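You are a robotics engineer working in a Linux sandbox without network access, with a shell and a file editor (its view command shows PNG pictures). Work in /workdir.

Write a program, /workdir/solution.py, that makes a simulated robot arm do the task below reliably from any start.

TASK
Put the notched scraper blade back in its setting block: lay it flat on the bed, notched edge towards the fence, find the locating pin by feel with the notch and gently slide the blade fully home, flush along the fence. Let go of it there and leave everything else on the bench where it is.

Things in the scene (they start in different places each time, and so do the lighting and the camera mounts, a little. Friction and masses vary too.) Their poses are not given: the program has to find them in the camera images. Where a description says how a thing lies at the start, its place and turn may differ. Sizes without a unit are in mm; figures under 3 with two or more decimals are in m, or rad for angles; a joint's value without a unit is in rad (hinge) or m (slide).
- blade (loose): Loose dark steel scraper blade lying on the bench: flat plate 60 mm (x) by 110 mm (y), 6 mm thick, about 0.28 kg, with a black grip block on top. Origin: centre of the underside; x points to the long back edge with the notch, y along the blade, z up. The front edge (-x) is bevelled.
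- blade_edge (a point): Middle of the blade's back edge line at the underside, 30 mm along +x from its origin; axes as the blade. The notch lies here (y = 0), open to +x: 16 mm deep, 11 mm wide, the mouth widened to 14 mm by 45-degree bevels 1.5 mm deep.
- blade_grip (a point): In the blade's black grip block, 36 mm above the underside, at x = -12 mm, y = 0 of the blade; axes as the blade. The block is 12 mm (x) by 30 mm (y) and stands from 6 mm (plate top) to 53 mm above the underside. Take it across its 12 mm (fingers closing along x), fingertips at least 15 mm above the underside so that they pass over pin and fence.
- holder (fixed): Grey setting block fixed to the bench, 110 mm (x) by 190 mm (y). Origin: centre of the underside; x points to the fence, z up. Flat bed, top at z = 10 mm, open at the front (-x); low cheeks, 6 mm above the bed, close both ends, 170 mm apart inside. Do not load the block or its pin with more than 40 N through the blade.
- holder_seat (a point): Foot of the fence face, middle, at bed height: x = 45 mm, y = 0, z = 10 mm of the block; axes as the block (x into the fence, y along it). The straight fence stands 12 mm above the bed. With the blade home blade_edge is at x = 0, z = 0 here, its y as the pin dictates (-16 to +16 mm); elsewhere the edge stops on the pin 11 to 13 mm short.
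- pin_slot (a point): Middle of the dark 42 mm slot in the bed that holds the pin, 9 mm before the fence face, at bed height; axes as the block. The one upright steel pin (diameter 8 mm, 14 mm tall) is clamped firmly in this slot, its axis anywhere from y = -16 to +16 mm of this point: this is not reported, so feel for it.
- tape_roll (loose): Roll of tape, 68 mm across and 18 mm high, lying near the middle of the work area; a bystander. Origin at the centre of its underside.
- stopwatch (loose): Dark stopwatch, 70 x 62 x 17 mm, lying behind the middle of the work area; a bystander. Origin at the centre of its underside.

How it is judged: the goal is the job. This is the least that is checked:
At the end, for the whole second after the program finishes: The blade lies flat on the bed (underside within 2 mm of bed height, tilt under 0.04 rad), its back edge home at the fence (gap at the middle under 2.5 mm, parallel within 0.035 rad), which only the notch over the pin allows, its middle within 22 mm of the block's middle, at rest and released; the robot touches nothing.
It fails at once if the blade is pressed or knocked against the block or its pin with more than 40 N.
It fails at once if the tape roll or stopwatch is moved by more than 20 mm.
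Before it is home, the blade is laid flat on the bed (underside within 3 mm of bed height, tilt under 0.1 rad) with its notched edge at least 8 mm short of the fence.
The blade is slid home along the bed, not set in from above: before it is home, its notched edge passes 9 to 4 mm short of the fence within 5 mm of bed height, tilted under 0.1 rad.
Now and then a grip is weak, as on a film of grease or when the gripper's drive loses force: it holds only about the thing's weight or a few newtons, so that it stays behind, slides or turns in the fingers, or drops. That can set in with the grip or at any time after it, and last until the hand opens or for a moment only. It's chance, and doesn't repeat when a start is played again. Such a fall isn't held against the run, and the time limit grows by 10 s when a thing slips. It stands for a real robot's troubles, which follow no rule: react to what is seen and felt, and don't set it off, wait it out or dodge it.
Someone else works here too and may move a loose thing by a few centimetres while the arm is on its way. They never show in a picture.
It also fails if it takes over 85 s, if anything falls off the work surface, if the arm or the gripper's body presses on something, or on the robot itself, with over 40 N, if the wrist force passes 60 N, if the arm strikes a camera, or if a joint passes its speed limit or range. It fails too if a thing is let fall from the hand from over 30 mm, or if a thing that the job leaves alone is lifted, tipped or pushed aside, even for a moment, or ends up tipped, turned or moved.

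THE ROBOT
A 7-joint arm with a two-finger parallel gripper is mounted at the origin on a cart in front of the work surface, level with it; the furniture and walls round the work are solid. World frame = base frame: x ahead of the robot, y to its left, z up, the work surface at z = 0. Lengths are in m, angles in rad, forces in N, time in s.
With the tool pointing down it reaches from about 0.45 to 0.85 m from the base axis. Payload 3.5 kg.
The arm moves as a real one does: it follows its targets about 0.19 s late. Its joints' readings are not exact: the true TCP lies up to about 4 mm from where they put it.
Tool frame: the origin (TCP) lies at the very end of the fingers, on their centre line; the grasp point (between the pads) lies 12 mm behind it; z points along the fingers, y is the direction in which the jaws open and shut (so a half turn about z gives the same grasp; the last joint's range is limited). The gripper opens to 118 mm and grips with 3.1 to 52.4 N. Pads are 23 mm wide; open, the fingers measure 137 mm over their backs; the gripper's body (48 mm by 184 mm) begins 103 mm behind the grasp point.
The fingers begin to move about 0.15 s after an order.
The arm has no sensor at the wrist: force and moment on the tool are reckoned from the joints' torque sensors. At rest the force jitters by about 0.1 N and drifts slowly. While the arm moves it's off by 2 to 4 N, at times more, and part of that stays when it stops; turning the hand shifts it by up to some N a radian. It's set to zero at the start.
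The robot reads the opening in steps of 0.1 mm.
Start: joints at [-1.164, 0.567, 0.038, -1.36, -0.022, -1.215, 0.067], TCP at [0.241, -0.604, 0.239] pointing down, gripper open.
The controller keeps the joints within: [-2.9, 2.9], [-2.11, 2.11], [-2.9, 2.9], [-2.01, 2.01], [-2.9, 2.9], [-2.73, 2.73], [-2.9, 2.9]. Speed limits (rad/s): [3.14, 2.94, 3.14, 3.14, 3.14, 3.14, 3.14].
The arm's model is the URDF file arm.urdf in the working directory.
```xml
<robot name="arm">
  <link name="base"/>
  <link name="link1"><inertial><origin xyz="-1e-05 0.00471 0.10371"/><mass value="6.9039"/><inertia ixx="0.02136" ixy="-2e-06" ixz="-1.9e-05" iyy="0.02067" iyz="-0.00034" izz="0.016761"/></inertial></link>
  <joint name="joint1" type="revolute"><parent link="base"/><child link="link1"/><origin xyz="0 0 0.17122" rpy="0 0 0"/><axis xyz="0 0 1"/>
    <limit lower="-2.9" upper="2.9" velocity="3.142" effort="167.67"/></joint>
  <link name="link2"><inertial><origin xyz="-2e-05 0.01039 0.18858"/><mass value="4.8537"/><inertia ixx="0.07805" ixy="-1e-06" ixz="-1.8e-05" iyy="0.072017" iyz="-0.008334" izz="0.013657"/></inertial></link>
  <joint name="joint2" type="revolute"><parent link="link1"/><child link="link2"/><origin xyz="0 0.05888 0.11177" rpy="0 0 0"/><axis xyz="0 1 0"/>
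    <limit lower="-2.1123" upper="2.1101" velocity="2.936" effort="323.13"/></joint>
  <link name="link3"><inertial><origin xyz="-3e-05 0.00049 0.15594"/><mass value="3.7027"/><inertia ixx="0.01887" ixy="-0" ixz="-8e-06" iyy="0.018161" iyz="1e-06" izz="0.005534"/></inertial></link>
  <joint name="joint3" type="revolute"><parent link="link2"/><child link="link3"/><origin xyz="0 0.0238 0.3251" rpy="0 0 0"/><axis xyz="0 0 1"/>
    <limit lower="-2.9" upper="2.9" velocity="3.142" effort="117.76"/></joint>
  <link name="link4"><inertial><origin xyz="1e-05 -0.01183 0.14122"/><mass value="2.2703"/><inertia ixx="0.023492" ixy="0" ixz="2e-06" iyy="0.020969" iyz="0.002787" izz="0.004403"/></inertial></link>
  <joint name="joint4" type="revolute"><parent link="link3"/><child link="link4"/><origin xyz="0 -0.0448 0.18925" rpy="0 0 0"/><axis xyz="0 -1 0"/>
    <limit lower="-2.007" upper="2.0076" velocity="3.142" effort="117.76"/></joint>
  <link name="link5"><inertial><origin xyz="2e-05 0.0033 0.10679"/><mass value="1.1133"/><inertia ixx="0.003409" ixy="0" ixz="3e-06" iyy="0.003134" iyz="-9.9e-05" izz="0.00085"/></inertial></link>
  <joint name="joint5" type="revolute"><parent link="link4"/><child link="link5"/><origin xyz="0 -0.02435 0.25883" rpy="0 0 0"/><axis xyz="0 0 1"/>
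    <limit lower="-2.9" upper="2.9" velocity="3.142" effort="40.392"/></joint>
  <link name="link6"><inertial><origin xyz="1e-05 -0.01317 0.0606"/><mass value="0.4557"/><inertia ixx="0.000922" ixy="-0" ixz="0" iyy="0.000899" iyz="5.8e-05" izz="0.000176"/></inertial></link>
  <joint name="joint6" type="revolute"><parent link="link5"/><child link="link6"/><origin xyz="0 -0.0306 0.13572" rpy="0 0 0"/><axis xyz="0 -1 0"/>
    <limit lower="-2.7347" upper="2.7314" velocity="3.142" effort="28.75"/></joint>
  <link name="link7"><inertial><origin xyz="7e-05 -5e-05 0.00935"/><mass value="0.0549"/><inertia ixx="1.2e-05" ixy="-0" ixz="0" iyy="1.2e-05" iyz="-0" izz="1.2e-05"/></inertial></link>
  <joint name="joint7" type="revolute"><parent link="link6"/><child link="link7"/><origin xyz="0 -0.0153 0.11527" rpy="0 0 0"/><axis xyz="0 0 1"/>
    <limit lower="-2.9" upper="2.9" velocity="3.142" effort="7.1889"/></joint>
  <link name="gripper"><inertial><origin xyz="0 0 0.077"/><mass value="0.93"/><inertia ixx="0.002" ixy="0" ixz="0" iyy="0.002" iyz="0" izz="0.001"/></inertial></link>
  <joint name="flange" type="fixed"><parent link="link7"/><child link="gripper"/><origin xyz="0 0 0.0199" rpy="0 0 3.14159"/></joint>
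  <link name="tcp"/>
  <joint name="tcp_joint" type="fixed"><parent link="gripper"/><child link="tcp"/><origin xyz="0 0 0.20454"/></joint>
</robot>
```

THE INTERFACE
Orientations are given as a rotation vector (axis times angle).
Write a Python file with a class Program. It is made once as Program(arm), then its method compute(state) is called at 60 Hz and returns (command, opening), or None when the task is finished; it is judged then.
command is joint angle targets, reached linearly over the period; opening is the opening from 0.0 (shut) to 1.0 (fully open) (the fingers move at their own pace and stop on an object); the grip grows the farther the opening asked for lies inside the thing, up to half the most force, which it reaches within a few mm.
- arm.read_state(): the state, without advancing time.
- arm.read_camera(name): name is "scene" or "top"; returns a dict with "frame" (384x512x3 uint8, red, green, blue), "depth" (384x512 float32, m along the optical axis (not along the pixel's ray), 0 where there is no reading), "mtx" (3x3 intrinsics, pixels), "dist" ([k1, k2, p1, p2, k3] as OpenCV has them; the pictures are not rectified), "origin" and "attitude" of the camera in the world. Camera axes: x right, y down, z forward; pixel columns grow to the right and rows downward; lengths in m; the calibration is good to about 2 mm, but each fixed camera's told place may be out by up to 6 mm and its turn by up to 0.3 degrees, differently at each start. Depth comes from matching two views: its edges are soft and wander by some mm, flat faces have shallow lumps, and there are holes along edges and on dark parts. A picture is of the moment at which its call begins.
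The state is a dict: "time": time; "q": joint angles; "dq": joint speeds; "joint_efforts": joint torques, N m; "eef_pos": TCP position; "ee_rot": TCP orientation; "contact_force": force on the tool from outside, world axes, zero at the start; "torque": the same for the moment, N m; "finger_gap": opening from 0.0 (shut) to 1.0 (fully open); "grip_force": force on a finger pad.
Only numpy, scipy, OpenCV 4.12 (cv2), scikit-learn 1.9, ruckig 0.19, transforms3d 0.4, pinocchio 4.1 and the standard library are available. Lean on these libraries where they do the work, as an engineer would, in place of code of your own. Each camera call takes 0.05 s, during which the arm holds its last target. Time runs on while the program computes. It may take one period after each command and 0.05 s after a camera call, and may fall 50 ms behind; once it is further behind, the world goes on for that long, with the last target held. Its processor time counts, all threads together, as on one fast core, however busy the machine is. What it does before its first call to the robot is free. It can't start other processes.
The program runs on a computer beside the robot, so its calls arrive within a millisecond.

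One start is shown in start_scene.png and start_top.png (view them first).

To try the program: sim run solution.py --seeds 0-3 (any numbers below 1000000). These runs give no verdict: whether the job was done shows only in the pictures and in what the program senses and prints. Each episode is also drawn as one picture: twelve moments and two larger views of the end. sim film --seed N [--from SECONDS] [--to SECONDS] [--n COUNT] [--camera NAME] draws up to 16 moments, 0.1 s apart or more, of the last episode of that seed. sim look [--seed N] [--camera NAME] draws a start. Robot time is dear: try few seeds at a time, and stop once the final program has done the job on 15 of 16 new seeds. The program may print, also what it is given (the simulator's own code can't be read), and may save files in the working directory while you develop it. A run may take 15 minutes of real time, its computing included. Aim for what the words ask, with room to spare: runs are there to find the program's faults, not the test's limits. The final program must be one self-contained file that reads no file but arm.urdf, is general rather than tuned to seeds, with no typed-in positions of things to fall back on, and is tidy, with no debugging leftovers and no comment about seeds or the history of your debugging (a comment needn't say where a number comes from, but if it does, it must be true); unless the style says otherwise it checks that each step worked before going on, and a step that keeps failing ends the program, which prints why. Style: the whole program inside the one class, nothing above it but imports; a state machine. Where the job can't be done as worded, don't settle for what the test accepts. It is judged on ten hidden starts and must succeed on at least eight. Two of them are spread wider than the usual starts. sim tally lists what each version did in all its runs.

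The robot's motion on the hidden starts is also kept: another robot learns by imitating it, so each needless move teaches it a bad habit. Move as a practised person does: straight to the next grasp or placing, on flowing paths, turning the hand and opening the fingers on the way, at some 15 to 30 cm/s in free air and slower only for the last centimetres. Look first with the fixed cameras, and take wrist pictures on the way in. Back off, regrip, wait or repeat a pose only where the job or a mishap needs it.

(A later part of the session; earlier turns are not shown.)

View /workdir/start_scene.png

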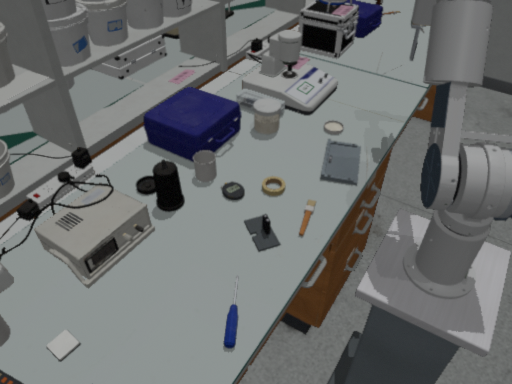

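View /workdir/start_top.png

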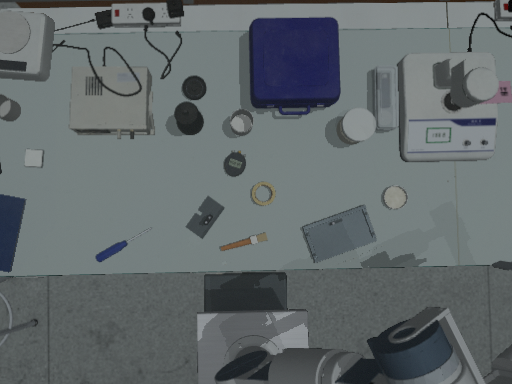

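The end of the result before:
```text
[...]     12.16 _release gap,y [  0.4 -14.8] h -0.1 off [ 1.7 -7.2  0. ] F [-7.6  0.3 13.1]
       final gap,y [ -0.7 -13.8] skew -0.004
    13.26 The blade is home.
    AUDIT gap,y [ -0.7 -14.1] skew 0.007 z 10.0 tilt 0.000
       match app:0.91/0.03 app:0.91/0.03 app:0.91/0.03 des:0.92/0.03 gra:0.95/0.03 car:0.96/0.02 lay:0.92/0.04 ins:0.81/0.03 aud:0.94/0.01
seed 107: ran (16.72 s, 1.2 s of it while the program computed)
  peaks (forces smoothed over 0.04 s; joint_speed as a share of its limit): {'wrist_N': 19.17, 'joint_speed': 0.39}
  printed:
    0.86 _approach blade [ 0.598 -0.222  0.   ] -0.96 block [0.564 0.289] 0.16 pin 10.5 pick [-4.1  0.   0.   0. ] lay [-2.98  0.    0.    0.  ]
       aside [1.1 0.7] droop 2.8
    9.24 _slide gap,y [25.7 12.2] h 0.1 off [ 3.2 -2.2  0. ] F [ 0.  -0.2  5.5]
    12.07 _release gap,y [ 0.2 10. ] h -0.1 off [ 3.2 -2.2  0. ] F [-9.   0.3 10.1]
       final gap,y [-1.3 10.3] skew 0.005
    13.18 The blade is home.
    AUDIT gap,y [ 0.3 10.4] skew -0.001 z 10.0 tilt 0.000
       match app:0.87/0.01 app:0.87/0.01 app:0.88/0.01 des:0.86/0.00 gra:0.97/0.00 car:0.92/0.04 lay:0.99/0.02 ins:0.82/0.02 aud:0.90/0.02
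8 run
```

```bash
cd /workdir; python ov.py 561 476; f=$(ls -t pics/*_105.png | head -1); python - $f <<'E'
import cv2,sys,numpy as np
a=cv2.imread('a.png');f=cv2.imread(sys.argv[1])
r=np.hstack([cv2.resize(f[850:960,175:315],(792,620),interpolation=cv2.INTER_CUBIC),cv2.resize(f[885:1005,805:958],(792,620),interpolation=cv2.INTER_CUBIC)])
cv2.imwrite('a.png',np.vstack([a,r]))
E
sed -n '420,$p' solution.py; awk 'length>100' solution.py
```

View /workdir/a.png

View /workdir/b.png

```text
        return forces[-2:].mean(0) - forces[:12].mean(0)

    def _is_stopped(self):
        """Whether the blade is being pushed and no longer moves on."""
        advance = (self.history[-1] - self.history[-18])[:3] @ self.block[:3, 0]
        return (self.now - self.entered > 0.5 and advance < 0.0004
                and -self._force()[0] > 0.75 * self.PUSH_FORCE)

    def _feel(self, sideways, pace=1.0):
        """One period of compliant motion: lightly down, lightly forward, sideways as told."""
        force = self._force()
        # Joint friction holds a load for a while; rising fast under it would lift the blade.
        rise = 0.0003 * (min(force[2] - self.BED_FORCE, 6.0) + max(force[2] - 18.0, 0.0))
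        velocity = np.array([0.0013 * pace * (force[0] + self.PUSH_FORCE), sideways, rise])
        velocity = velocity.clip(-self.SLIDE_SPEED, self.SLIDE_SPEED)
        self.anchor[:3] += self.block[:3, :3] @ velocity * self.PERIOD

    def _contact_is_sound(self, time_limit):
        """Watch grip, force and progress while the blade is on the bed; back off if one fails."""
        if not self._grip_is_firm() or self.state["eef_pos"][2] < self.bed_level - 0.004:
            self._back_off("the grip went weak")
        elif np.linalg.norm(self._force()) > self.MAX_FORCE:
            self._back_off("the blade jammed")
        elif self.now - self.entered > time_limit:
            self._back_off("the blade does not slide home")
        else:
            return True
        return False

    def _back_off(self, reason):
        self.blade = self._on_bed(self._carried())
        self._halt()
        self._start_over(reason)

    # ------------------------------------------------------------------ blade and block

    def _carried(self):
        return self._hand() @ self.held

    def _on_bed(self, blade):
        return self._pose([*blade[:2, 3], self.BED_Z], [0, 0, self._yaw(blade)])

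    def _lay_pose(self):
        """Short of the pin, in line with the guess at it but well clear of the cheeks."""
        return self.block @ self._pose([self.FENCE_X - self.LAY_GAP - self.EDGE_X,
                                        np.clip(self.pin_y, -0.014, 0.014), self.BED_Z], [0, 0, 0])

    def _notch(self, blade):
        """The notch's distance from the fence and its place along it."""
        x, y, _ = self._apply(np.linalg.inv(self.block) @ blade, [self.EDGE_X, 0, 0])
        return self.FENCE_X - x, y

    def _ready_to_slide(self, blade, skew=0.15):
        gap, y = self._notch(blade)
        return (-self.HOME_GAP < gap < 0.04 and abs(y) < 0.025
                and abs(blade[2, 3] - self.BED_Z) < 0.003 and blade[2, 2] > np.cos(0.06)
                and abs(self._wrap(self._yaw(blade) - self._yaw(self.block))) < skew)

    def _is_home(self, blade, doubt=1.0):
        """Doubt widens the bounds for a pose seen by one camera only, in the hand's shadow."""
        return self._ready_to_slide(blade, 0.03 * doubt) and self._notch(blade)[0] < 0.002 * doubt

    # ------------------------------------------------------------------ motion
    # A place is (x, y, z, yaw, pitch, roll, swing): the pose of a frame at the TCP, with z up the
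    # fingers and x the way they close, and the angle of joint 3, which swings the elbow out.
    # Moves are strokes that add up, so that overlapping ones blend.

    def _hand(self):
        """The hand's measured pose, in the world as the cameras have it."""
        tool = self._pose(self.state["eef_pos"] + self.offset, self.state["ee_rot"])
        return tool @ self.TOOL_IN_HAND

    def _place_of(self, hand, near_yaw, swing=0.0):
        yaw, pitch, roll = Rotation.from_matrix(hand[:3, :3]).as_euler("ZYX")
        return np.r_[hand[:3, 3] - self.offset, near_yaw + self._wrap(yaw - near_yaw),
                     pitch, roll, swing]

    def _solve_joints(self, place, q, iterations=4):
        """Newton steps from q towards a place; also says whether they got there."""
        turn = pin.rpy.rpyToMatrix(*place[5:2:-1]) @ self.TOOL_IN_HAND[:3, :3]
        for _ in range(iterations):
            jacobian = pin.computeFrameJacobian(self.model, self.data, q, self.tcp,
                                                pin.LOCAL_WORLD_ALIGNED)
            tool = pin.updateFramePlacement(self.model, self.data, self.tcp)
            error = np.concatenate([place[:3] - tool.translation,
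                                    pin.log3(turn @ tool.rotation.T), [place[6] - q[2]]])
            if np.abs(error).max() < 1e-5:
                return q, True
            rows = np.vstack([jacobian, np.eye(7)[2]])
            step = np.linalg.solve(rows.T @ rows + 1e-6 * np.eye(7), rows.T @ error)
            q = q + step * min(1.0, 0.5 / np.abs(step).max())
        return q, False

    def _place_at(self, time):
        place = self.anchor.copy()
        for stroke in self.strokes:
            late = min(max(time - stroke.brake, 0.0), self.BRAKE_TIME)
            clock = min(time, stroke.brake) + late - late ** 2 / (2 * self.BRAKE_TIME)
            clock = min(max(clock - stroke.start, 0.0), stroke.law.duration)
            s = stroke.law.at_time(clock)[0][0]
            place += s * stroke.shift + 4 * s * (1 - s) * stroke.bow
        return place

    def _destination(self):
        return self._place_at(self.now + 100)

    def _stroke(self, shift, speed, start=None, bow=0.0, least_time=0.001):
        """Add a smooth move of the hand by shift, starting now unless told otherwise."""
        shift = np.r_[shift, np.zeros(7 - len(shift))]
        length = max(np.linalg.norm(shift[:3]), self.TURN_RADIUS * np.abs(shift[3:]).max(),
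                     speed * least_time)
        request, law = ruckig.InputParameter(1), ruckig.Trajectory(1)
        request.target_position = [1.0]
        request.max_velocity = [speed / length]
        request.max_acceleration = [self.ACCELERATION / length]
        request.max_jerk = [self.JERK / length]
        ruckig.Ruckig(1).calculate(request, law)
        start = self.now if start is None else start
        stroke = SimpleNamespace(shift=shift, bow=bow, law=law, start=start,
                                 end=start + law.duration, brake=np.inf)
        self.strokes.append(stroke)
        return stroke

    def _brake(self):
        for stroke in self.strokes:
            stroke.brake = min(stroke.brake, self.now)
            stroke.end = min(stroke.end, self.now + self.BRAKE_TIME)

    def _halt(self):
        """Drop all motion and hold the hand where it really is, which takes the load off it."""
        self.anchor = np.r_[self.state["eef_pos"], self._place_at(self.now)[3:]]
        self.strokes = []

    def _time_to_go(self):
        return max((stroke.end for stroke in self.strokes), default=-np.inf) - self.now

    def _path(self, start, end):
        """The straightest way over the bench that keeps the wrist far enough from the base.

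        Returns places along it and its bulge at the middle.
        """
        s = np.linspace(0, 1, 21)[:, None]
        line = start + s * (end - start)
        wrists = (line[:, :3] + Rotation.from_euler("ZYX", line[:, 3:6]).apply(self.WRIST))[:, :2]
        nearest = np.linspace(*np.linalg.norm(wrists[[0, -1]], axis=1).clip(0, self.EASY_REACH), 21)
        outward = np.r_[line[10, :2] / np.linalg.norm(line[10, :2]), np.zeros(5)]
        for bulge in np.arange(0, 0.3, 0.005):
            arch = 4 * s * (1 - s) * bulge * outward
            if (np.linalg.norm(wrists + arch[:, :2], axis=1) > nearest - 0.012).all():
                break
        return line + arch, bulge * outward

    def _clear_height(self, start, end):
        """A height for the hand at which a carried blade clears everything on the way."""
        near = cdist(self.obstacles[:, :2], self._path(start, end)[0][:, :2]).min(1) < 0.08
        return np.max(self.obstacles[near, 2] + 0.05, initial=max(self.HOVER_Z, end[2] + 0.055))

    def _travel(self, goal):
        """Head for a place in free air; from lower down the hand rises first."""
        here = self._destination()
        rise, start = goal[2] - here[2], self.now
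        if rise > 0.01:
            start += 0.6 * self._stroke([0, 0, rise], self.LIFT_SPEED).law.duration
            here[2] = goal[2]
        places, bow = self._path(here, goal)
        joints = [self.q]
        for place in places:
            joints.append(self._solve_joints(place, joints[-1], 8)[0])
        steepest = np.abs(np.diff(joints[1:], axis=0)).max() * (len(places) - 1)
        return self._stroke(goal - here, self.TRAVEL_SPEED, start, bow, steepest / self.JOINT_SPEED)

    def _reach(self, start, end, q):
        """Joints after a move, or None if out of reach. Gives end the least swing that serves."""
        for place in self._path(start, end)[0][4::4]:
            q, _ = self._solve_joints(place, q, 3)
        for end[6] in np.linspace(0, -1.2, 13):
            q, solved = self._solve_joints(end, q, 6)
            if solved and (np.abs(q) < self.joint_limit - self.JOINT_SPARE).all():
                return q
        return None

    def _plan_grip(self):
        """Choose the way round and the lean of the hand that suit both pick-up and block.

        The hand stays upright if it can; leaning it along the blade reaches closer to the base.
        """
        here, heading = self._place_at(self.now), self._destination()[3]
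        least = np.inf
        leans, ways = (0.0, 0.12, -0.12, 0.24, -0.24, 0.36, -0.36), (-np.pi, np.pi)
        for lean, half_turn, way_in, way_on in itertools.product(leans, (0.0, np.pi), ways, ways):
            if 4 * abs(lean) > least:
                break
            grip = (self._pose(self.GRIP_POINT, [lean, 0, 0])
                    @ self._pose([0, 0, -self.PAD_DEPTH], [0, 0, half_turn]))
            pick = self._place_of(self.blade @ grip, heading + way_in)
            lay = self._place_of(self._lay_pose() @ grip, pick[3] + way_on)
            long_way = max(abs(lay[3] - pick[3]) - np.pi, 0.0)
            cost = 4 * abs(lean) + 0.15 * abs(pick[3] - heading) + 0.6 * long_way
            q = self._reach(here, pick, self.q) if cost < least else None
            if q is not None and self._reach(pick, lay, q) is not None:
                cost += pick[6] ** 2 + lay[6] ** 2
                if cost < least:
                    least, self.grip, self.pick, self.lay = cost, grip, pick, lay
        return least < np.inf

    # ------------------------------------------------------------------ geometry

    @staticmethod
    def _pose(position, rotvec):
        pose = np.eye(4)
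        pose[:3, :3] = cv2.Rodrigues(np.asarray(rotvec, float))[0]
        pose[:3, 3] = position
        return pose

    @staticmethod
    def _apply(pose, points):
        return np.asarray(points) @ pose[:3, :3].T + pose[:3, 3]

    @staticmethod
    def _yaw(pose):
        return np.arctan2(pose[1, 0], pose[0, 0])

    @staticmethod
    def _wrap(angle):
        return (angle + np.pi) % (2 * np.pi) - np.pi

    def _nudged(self, pose, step):
        """The pose shifted by step[:3] and turned about its own origin by step[3:]."""
        result = self._pose(pose[:3, 3] + step[:3], step[3:])
        result[:3, :3] = result[:3, :3] @ pose[:3, :3]
        return result

    @staticmethod
    def _shape(edges, boxes, dark, level):
        """Sample edges, given in mm as (end, end, normal of one face, normal of the other)."""
        rows = []
        for start, end, first, second in edges:
            start, end = np.array(start, float), np.array(end, float)
            length = np.linalg.norm(end - start)
            for s in np.linspace(3, length - 3, max(2, int(length / 4))):
                along = (end - start) / length
                rows.append([(start + s * along) / 1000, along, first, second])
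        points, along, first, second = np.array(rows).transpose(1, 0, 2)
        return SimpleNamespace(points=points, along=along, first=first, second=second,
                               boxes=np.array(boxes) / 1000, dark=dark, level=level)

    @staticmethod
    def _rim(corners, z, facing=1):
        """Edges at height z between a level face and the walls along an anticlockwise path."""
        edges = []
        for (x0, y0), (x1, y1) in zip(corners, corners[1:]):
            wall = np.array([y1 - y0, x0 - x1, 0]) / np.hypot(x1 - x0, y1 - y0)
            edges.append(((x0, y0, z), (x1, y1, z), (0, 0, facing), wall))
        return edges

    def _blade_shape(self):
        plate = [(-30, -55), (30, -55), (30, -5.5), (14, -5.5), (14, 5.5), (30, 5.5),
                 (30, 55), (-30, 55)]
        bevel = [(-30, 55), (-30, -55)]
        grip = [(-18, -15), (-6, -15), (-6, 15), (-18, 15), (-18, -15)]
        edges = (self._rim(plate, 6) + self._rim(plate, 0, -1) + self._rim(bevel, 2)
                 + self._rim(bevel, 0, -1) + self._rim(grip, 53))
        edges += [((x, y, 10), (x, y, 53), (np.sign(x + 12), 0, 0), (0, np.sign(y), 0))
                  for x, y in grip[:4]]
        boxes = [((-24, -55, 0), (14, 55, 6)), ((14, -55, 0), (30, -5.5, 6)),
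                 ((14, 5.5, 0), (30, 55, 6)), ((-18, -15, 6), (-6, 15, 53))]
        return self._shape(edges, boxes, dark=True, level=0.003)

    def _block_shape(self):
        base = [(-55, -95), (55, -95), (55, 95), (-55, 95), (-55, -95)]
        fence = [(45, -95), (55, -95), (55, 95), (45, 95), (45, -95)]
        edges = (self._rim(base, 0, -1) + self._rim([(-55, 95), (-55, -95)], 10)
                 + self._rim(fence, 22)
                 + self._rim([(-40, 85), (45, 85), (45, -85), (-40, -85)], 10, -1))
        for low, high in ((-95, -85), (85, 95)):
            edges += self._rim([(-40, low), (45, low)], 16)
            edges += self._rim([(45, high), (-40, high)], 16)
        boxes = [((-55, -95, 0), (55, 95, 10)), ((45, -95, 10), (55, 95, 22)),
                 ((-45, -95, 10), (45, -85, 16)), ((-45, 85, 10), (45, 95, 16))]
        return self._shape(edges, boxes, dark=False, level=0.012)

    # ------------------------------------------------------------------ vision

    def _look(self, name):
        """Take a picture, and note where the hand is in it."""
        self.state = self.arm.read_state()
        shot = self.arm.read_camera(name)
        self.now = self.arm.read_state()["time"]
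        back = self.state["finger_gap"] * self.FULL_OPENING / 2 + 0.013
        hand_boxes = np.array([((back - 0.016, -0.015, -0.003), (back, 0.015, 0.12)),
                               ((-back, -0.015, -0.003), (0.016 - back, 0.015, 0.12)),
                               ((-0.096, -0.028, 0.11), (0.096, 0.028, 0.2))])
        return SimpleNamespace(
            name=name, pose=self.camera_fix[name] @ self._pose(shot["origin"], shot["attitude"]),
            mtx=shot["mtx"], dist=shot["dist"], depth=shot["depth"],
            image=np.log(shot["frame"].astype(np.float32) + 8),
            to_hand=np.linalg.inv(self._hand()), hand_boxes=hand_boxes)

    @staticmethod
    def _project(view, points):
< truncated lines 301-377 >
...       normal *= np.sign(np.einsum("ni,nij,nj->n", outward, jacobian, normal))[:, None]
        steps = np.arange(-reach - 0.5, reach + 0.51, 0.125)
        profile = self._sample(view.image, pixels[:, None] + steps[:, None] * normal[:, None])
        change, steps = profile[:, 8:] - profile[:, :-8], steps[4:-4]
        grey = np.full(3, 1 / 3, np.float32)
        contrast = np.where(sign[:, None] == 0, np.abs(change) @ grey,
                            sign[:, None] * (change @ grey)).clip(0)
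        best = (contrast * np.exp(-(steps / reach) ** 2)).argmax(1)
        near = contrast ** 2 * (np.abs(steps - steps[best, None]) <= 0.75)
        offsets = near @ steps / (near.sum(1) + 1e-9)
        strength = contrast[np.arange(len(best)), best] / (0.12 if shape.dark else 0.08)
        weights = strength.clip(0, 1) ** 2 / (1 + (offsets / (0.4 * reach)) ** 4)
        return points, np.einsum("nij,nj->ni", jacobian, normal), offsets, weights

    def _fit(self, views, shape, pose, free=(0, 1, 5), reaches=(4, 3, 2, 2, 2)):
        """Pull a pose onto the pictures' edges; also returns the share of edges that match."""
        free = list(free)
        for reach in reaches:
            matches = [self._match_edges(view, shape, pose, reach) for view in views]
            points, gain, offsets, weights = map(np.concatenate, zip(*matches))
            if len(points) < 20:
                return pose, 0.0
            rows = np.hstack([gain, np.cross(points - pose[:3, 3], gain)])[:, free]
            damping = np.diag(np.repeat([1e4, 30.0], 3)[free])
            step = np.zeros(6)
            step[free] = np.linalg.solve(rows.T * weights @ rows + damping,
                                         rows.T * weights @ offsets)
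            pose = self._nudged(pose, step)
        return pose, weights.mean()

    def _candidates(self, view, shape, centre, half_size, yaws, count):
        """Level poses round centre whose outline best matches the picture, best first."""
        cell = 0.003
        radius = int(np.linalg.norm(shape.points[:, :2], axis=1).max() / cell) + 3
        xs, ys = (c + cell * np.arange(-int(h / cell) - radius, int(h / cell) + radius + 1)
                  for c, h in zip(centre, half_size))
        grid = self._grid(xs, ys, centre[2] + shape.level)
        grey = self._brightness(view, grid)
        off_level = np.abs(self._heights(view, grid) - grid[..., 2]) > 0.03
        slope = (cv2.Sobel(grey, cv2.CV_32F, 1, 0) + 1j * cv2.Sobel(grey, cv2.CV_32F, 0, 1)) / 4
        power = 1 if shape.dark else 2  # squaring a direction drops the sign of the contrast
        slope = (slope / (np.abs(slope) + (0.08 if shape.dark else 0.03))) ** power
        slope[cv2.dilate(off_level.astype(np.uint8), np.ones((5, 5))) > 0] = 0
        field = cv2.GaussianBlur(np.dstack([slope.real, slope.imag]), (0, 0), 0.8)
        outline = shape.points[:, 2] == 0
        places = shape.points[outline] @ [1, 1j, 0] / cell
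        normals = shape.second[outline] @ [1, 1j, 0]
        scores = []
        for yaw in yaws:
            turn = np.exp(1j * yaw)
            place, normal = np.round(places * turn), (normals * turn) ** power
            template = np.zeros((2 * radius + 1, 2 * radius + 1, 2), np.float32)
            template[place.imag.astype(int) + radius, place.real.astype(int) + radius] = (
                np.c_[normal.real, normal.imag])
            scores.append(cv2.matchTemplate(field, template, cv2.TM_CCORR))
        scores = np.array(scores)
        best, poses = scores.max(0), []
        for _ in range(count):
            column, row = cv2.minMaxLoc(best)[3]
            poses.append(self._pose([xs[column + radius], ys[row + radius], centre[2]],
                                    [0, 0, yaws[scores[:, row, column].argmax()]]))
            cv2.circle(best, (column, row), 6, -1e3, -1)
        return poses

    def _on_bench(self, view, shape, count):
        """Candidate poses anywhere within the arm's reach, each both ways round."""
        poses = self._candidates(view, shape, (0.58, 0, 0), (0.27, 0.54),
                                 np.linspace(0, np.pi, 32, endpoint=False), count)
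        return [pose @ self._pose([0, 0, 0], [0, 0, turn])
                for pose in poses for turn in (0, np.pi)]

    def _settle_block(self, view, pose):
        """Refine a rough pose of the block in one view; also returns a score up to about 1.

        Edges alone may lock on to the shadows of fence and cheeks. So the pose is first shifted
        until the rim has the colour of the bed beside it, what lies beyond has not, and the slot
        is dark.
        """
        def strips(*ends):
            return np.vstack([np.linspace(start, end, 12) for start, end in ends]) / 1000

        def rim(inset):
            x, y = 55 - inset, 95 - inset
            return strips(((x, -85, 22), (x, 85, 22)), ((-x, -85, 10), (-x, 85, 10)),
                          ((-25, y, 16), (25, y, 16)), ((-25, -y, 16), (25, -y, 16)))

        def colours(points):
            return self._sample(view.image, self._project(view, self._apply(pose, shifts + points)))

        def unlike(these, those):
            return (np.linalg.norm(these - those, axis=2) / 0.2).clip(0, 1)

        steps = np.linspace(-0.015, 0.015, 21)
        shifts = self._grid(steps, steps, 0).reshape(-1, 1, 3)
        bed = colours(rim(4).clip([-0.04, -0.07, 0], [0.025, 0.07, self.BED_Z]))
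        inside, beyond = colours(rim(3.5)), colours(rim(-3))
        score = ((1 - unlike(inside, bed)) * unlike(inside, beyond)).mean(1)
        slot = np.median(colours(strips(((36, -19, 10), (36, 19, 10)))).mean(2), axis=1)
        for beside in (((28, -19, 10), (28, 19, 10)), ((35, 24, 10), (35, 32, 10)),
                       ((35, -24, 10), (35, -32, 10))):
            score += 0.6 * (colours(strips(beside)).mean((1, 2)) - slot).clip(-0.2, 0.2)
        pose = pose @ self._pose(shifts[score.argmax(), 0], [0, 0, 0])
        pose, match = self._fit([view], self.block_shape, pose, reaches=(2, 1.5, 1.5, 1.5))
        return pose, (score.max() + match) / 2

    def _block_relief(self, views, pose):
        """Seen height of the bed over the bench round it, and of the fence over the front."""
        def height(xs, ys, z):
            seen = [self._heights(view, self._patch(pose, xs, ys, z)) for view in views]
            return np.median(np.nan_to_num(seen), (1, 2)).mean()

        bench = np.median([height((-85, -68), (-90, 90), 0), height((72, 90), (-90, 90), 0),
                           height((-50, 50), (108, 125), 0), height((-50, 50), (-130, -112), 0)])
        return (height((-40, 35), (-75, 75), 10) - bench,
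                height((45, 52), (-80, 80), 20) - height((-50, -42), (-80, 80), 10))

    def _find_block(self, top, scene, disagreement):
        """The block's pose as each camera sees it, or None."""
        found = []
        for pose in self._on_bench(top, self.block_shape, 16):
            bed, fence = self._block_relief([top, scene], pose)
            if 0.004 < bed < 0.018 and fence > -0.003:
                pose, _ = self._fit([top], self.block_shape, pose, reaches=(3, 2, 2))
                pose, score = self._settle_block(top, pose)
                aside, side_score = self._settle_block(
                    scene, self._pose(disagreement, [0, 0, 0]) @ pose)
                found.append(([pose, aside], (score + side_score) / 2))
        poses, score = max(found, key=lambda item: item[1], default=(None, 0))
        return poses if score > 0.5 else None

    def _find_blade(self, top, scene):
        """The pose of the blade lying flat on the bench as each camera sees it, or None."""
        found = []
        for pose in self._on_bench(top, self.blade_shape, 4):
            pose, match = self._fit([top], self.blade_shape, pose)
            if match > 0.4:
                aside, side_match = self._fit([scene], self.blade_shape, pose,
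                                              reaches=(8, 6, 4, 3, 2, 2))
                found.append(([pose, aside], (match + side_match) / 2))
        poses, score = max(found, key=lambda item: item[1], default=(None, 0))
        return poses if score > 0.6 else None

    def _bench_plane(self, view):
        """The bench as a camera sees it: slopes along x and y, and height mid work area."""
        grid = self._grid(np.linspace(0.38, 0.72, 35), np.linspace(-0.55, 0.55, 80), 0)
        heights = self._heights(view, grid).ravel()
        rows = grid.reshape(-1, 3) - [0.55, 0, -1]
        flat = np.abs(heights - np.nanmedian(heights)) < 0.01
        for _ in range(4):
            plane = np.linalg.lstsq(rows[flat], heights[flat], rcond=None)[0]
            flat = np.abs(heights - rows @ plane) < 0.006
        return plane

    def _align_cameras(self, views, blocks, blades):
        """Correct both cameras so that they agree on block, blade and a level bench.

        One linear least-squares step: six unknowns for each camera, three for each thing.
        Returns the poses of block and blade.
        """
        hessian = np.diag(np.r_[np.tile(np.repeat([0.003, 0.0025], 3), 2), np.ones(6)] ** -2)
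        pull = np.zeros(18)
        things = ((self.block_shape, blocks), (self.blade_shape, blades))
        for i, view in enumerate(views):
            eye, camera = view.pose[:3, 3], slice(6 * i, 6 * i + 6)
            for j, (shape, poses) in enumerate(things):
                points, gain, offsets, weights = self._match_edges(view, shape, poses[i], 1.5)
                apart = points - self._apply(poses[0] @ np.linalg.inv(poses[i]), points)
                rows = np.zeros((len(points), 18))
                rows[:, camera] = -np.hstack([gain, np.cross(points - eye, gain)])
                rows[:, 12 + 3 * j:15 + 3 * j] = np.c_[
                    gain[:, :2], np.cross(points - poses[i][:3, 3], gain)[:, 2]]
                hessian += rows.T * weights @ rows
                pull += rows.T * weights @ (offsets + (gain * apart).sum(1))
            rows = np.array([[0, 0, 0, 0, -1, 0], [0, 0, 0, 1, 0, 0],
                             [0, 0, 1, -eye[1], eye[0] - 0.55, 0]])
            weights = np.array([0.004, 0.002, 0.004]) ** -2
            hessian[camera, camera] += rows.T * weights @ rows
            pull[camera] -= rows.T * weights @ self._bench_plane(view)
        step = np.linalg.solve(hessian, pull)
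        for view, correction in zip(views, step[:12].reshape(2, 6)):
            told, view.pose = view.pose, self._nudged(view.pose, correction)
            self.camera_fix[view.name] = view.pose @ np.linalg.inv(told)
        return [self._nudged(poses[0], [x, y, 0, 0, 0, yaw])
                for (_, poses), (x, y, yaw) in zip(things, step[12:].reshape(2, 3))]

    def _guess_pin(self, top):
        """Where along the slot to feel first: the pin's top is a bright speck in the dark."""
        ys = np.linspace(-self.PIN_RANGE, self.PIN_RANGE, 65)
        speck = self._grid([-0.0015, 0.0, 0.0015], np.linspace(-0.003, 0.003, 5), 0).reshape(-1, 3)
        points = self._grid([self.PIN_X], ys, self.PIN_TOP) + speck
        return ys[self._brightness(top, self._apply(self.block, points)).mean(1).argmax()]

    def _find_obstacles(self, top):
        grid = self._grid(np.arange(0.35, 0.9, 0.005), np.arange(-0.6, 0.6, 0.005), 0)
        heights = np.nan_to_num(self._heights(top, grid)).astype(np.float32)
        heights, eye = cv2.medianBlur(heights, 3), top.pose[:3, 3]
        points = (grid + (eye - grid) * heights[..., None] / eye[2])[
            (heights > 0.04) & (heights < 0.22)]
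        return points[np.linalg.norm(points[:, :2] - self.blade[:2, 3], axis=1) > 0.05]

    def _track_blade(self, view, guess, in_hand=False):
        """The blade's pose near a guess, at the guess's height, or None.

        In the hand it can't have gone far, and the fingers fix its heading.
        """
        free, span, turns = (((0, 1), 0.03, np.zeros(1)) if in_hand
                             else ((0, 1, 5), 0.08, np.linspace(-0.7, 0.7, 13)))
        pose, match = self._fit([view], self.blade_shape, guess, free)
        if match < 0.85:
            for start in self._candidates(view, self.blade_shape, guess[:3, 3], (span, span),
                                          self._yaw(guess) + turns, 2):
                other, other_match = self._fit([view], self.blade_shape, start, free, (3, 2, 2, 2))
                if other_match > match + 0.03:
                    pose, match = other, other_match
        return pose if match > 0.55 else None

    def _roll_seen(self, view, blade):
        """How far the blade's length appears to be tipped from that of this pose."""
        tipped, _ = self._fit([view], self.blade_shape, blade, (0, 1, 3, 4, 5), (3, 2, 2, 2))
        return abs(tipped[2, 1] - blade[2, 1])

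    def _carry_error(self, view):
        """How far the carried blade is to one side of where it should be, and how much lower.

        One camera sees only the sum of both, so it is shared out by what is likely: a small
        disagreement with the arm, an off-centre grip that has turned with the hand, a slip.
        """
        felt = self._carried()
        seen = self._track_blade(view, felt, in_hand=True)
        if seen is None:
            return np.zeros(2), self.MAX_DROOP
        ray = felt[:3, 3] - view.pose[:3, 3]
        causes = np.c_[np.eye(2), (felt - self.blade)[:2, 1], ray[:2] / ray[2]]
        spread = np.diag([0.002, 0.002, 0.003, 0.006]) ** 2
        misfit = (seen - felt)[:2, 3]
        shares = spread @ causes.T @ np.linalg.solve(causes @ spread @ causes.T, misfit)
        droop = max(shares[3], 0) + self.HALF_LENGTH * max(self._roll_seen(view, seen) - 0.03, 0)
        return causes[:, :3] @ shares[:3], 1.3 * droop

    def _find_fallen_blade(self, views):
        """The blade's pose, height and tilt included, near where it was lost, or None."""
        yaws = np.linspace(-np.pi, np.pi, 48, endpoint=False)
        starts = self._candidates(views[0], self.blade_shape, self.blade[:3, 3] + [0, 0, 0.008],
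                                  (0.2, 0.2), yaws, 12)
        level_fits = [self._fit(views[:1], self.blade_shape, self._nudged(start, [0] * 5 + [turn]))
                      for start in starts for turn in (0, np.pi)]
        level_fits.sort(key=lambda item: -item[1])
        tilts = ((0, 0, 0), (0.25, 0, 0), (-0.25, 0, 0), (0, 0.3, 0), (0, -0.3, 0))
        fits = [self._fit(views, self.blade_shape, start @ self._pose([0, 0, 0], tilt),
                          range(6), (6, 4, 3, 3, 2, 2) if any(tilt) else (3, 3, 2, 2))
                for start, _ in level_fits[:5] for tilt in tilts]
        pose, match = max(fits, key=lambda item: item[1])
        for level in (0.0, self.BED_Z):
            if abs(pose[2, 3] - level) < 0.003 and pose[2, 2] > np.cos(0.04):
                pose = self._pose([*pose[:2, 3], level], [0, 0, self._yaw(pose)])
        return pose if match > 0.65 and pose[2, 2] > np.cos(0.6) else None
```

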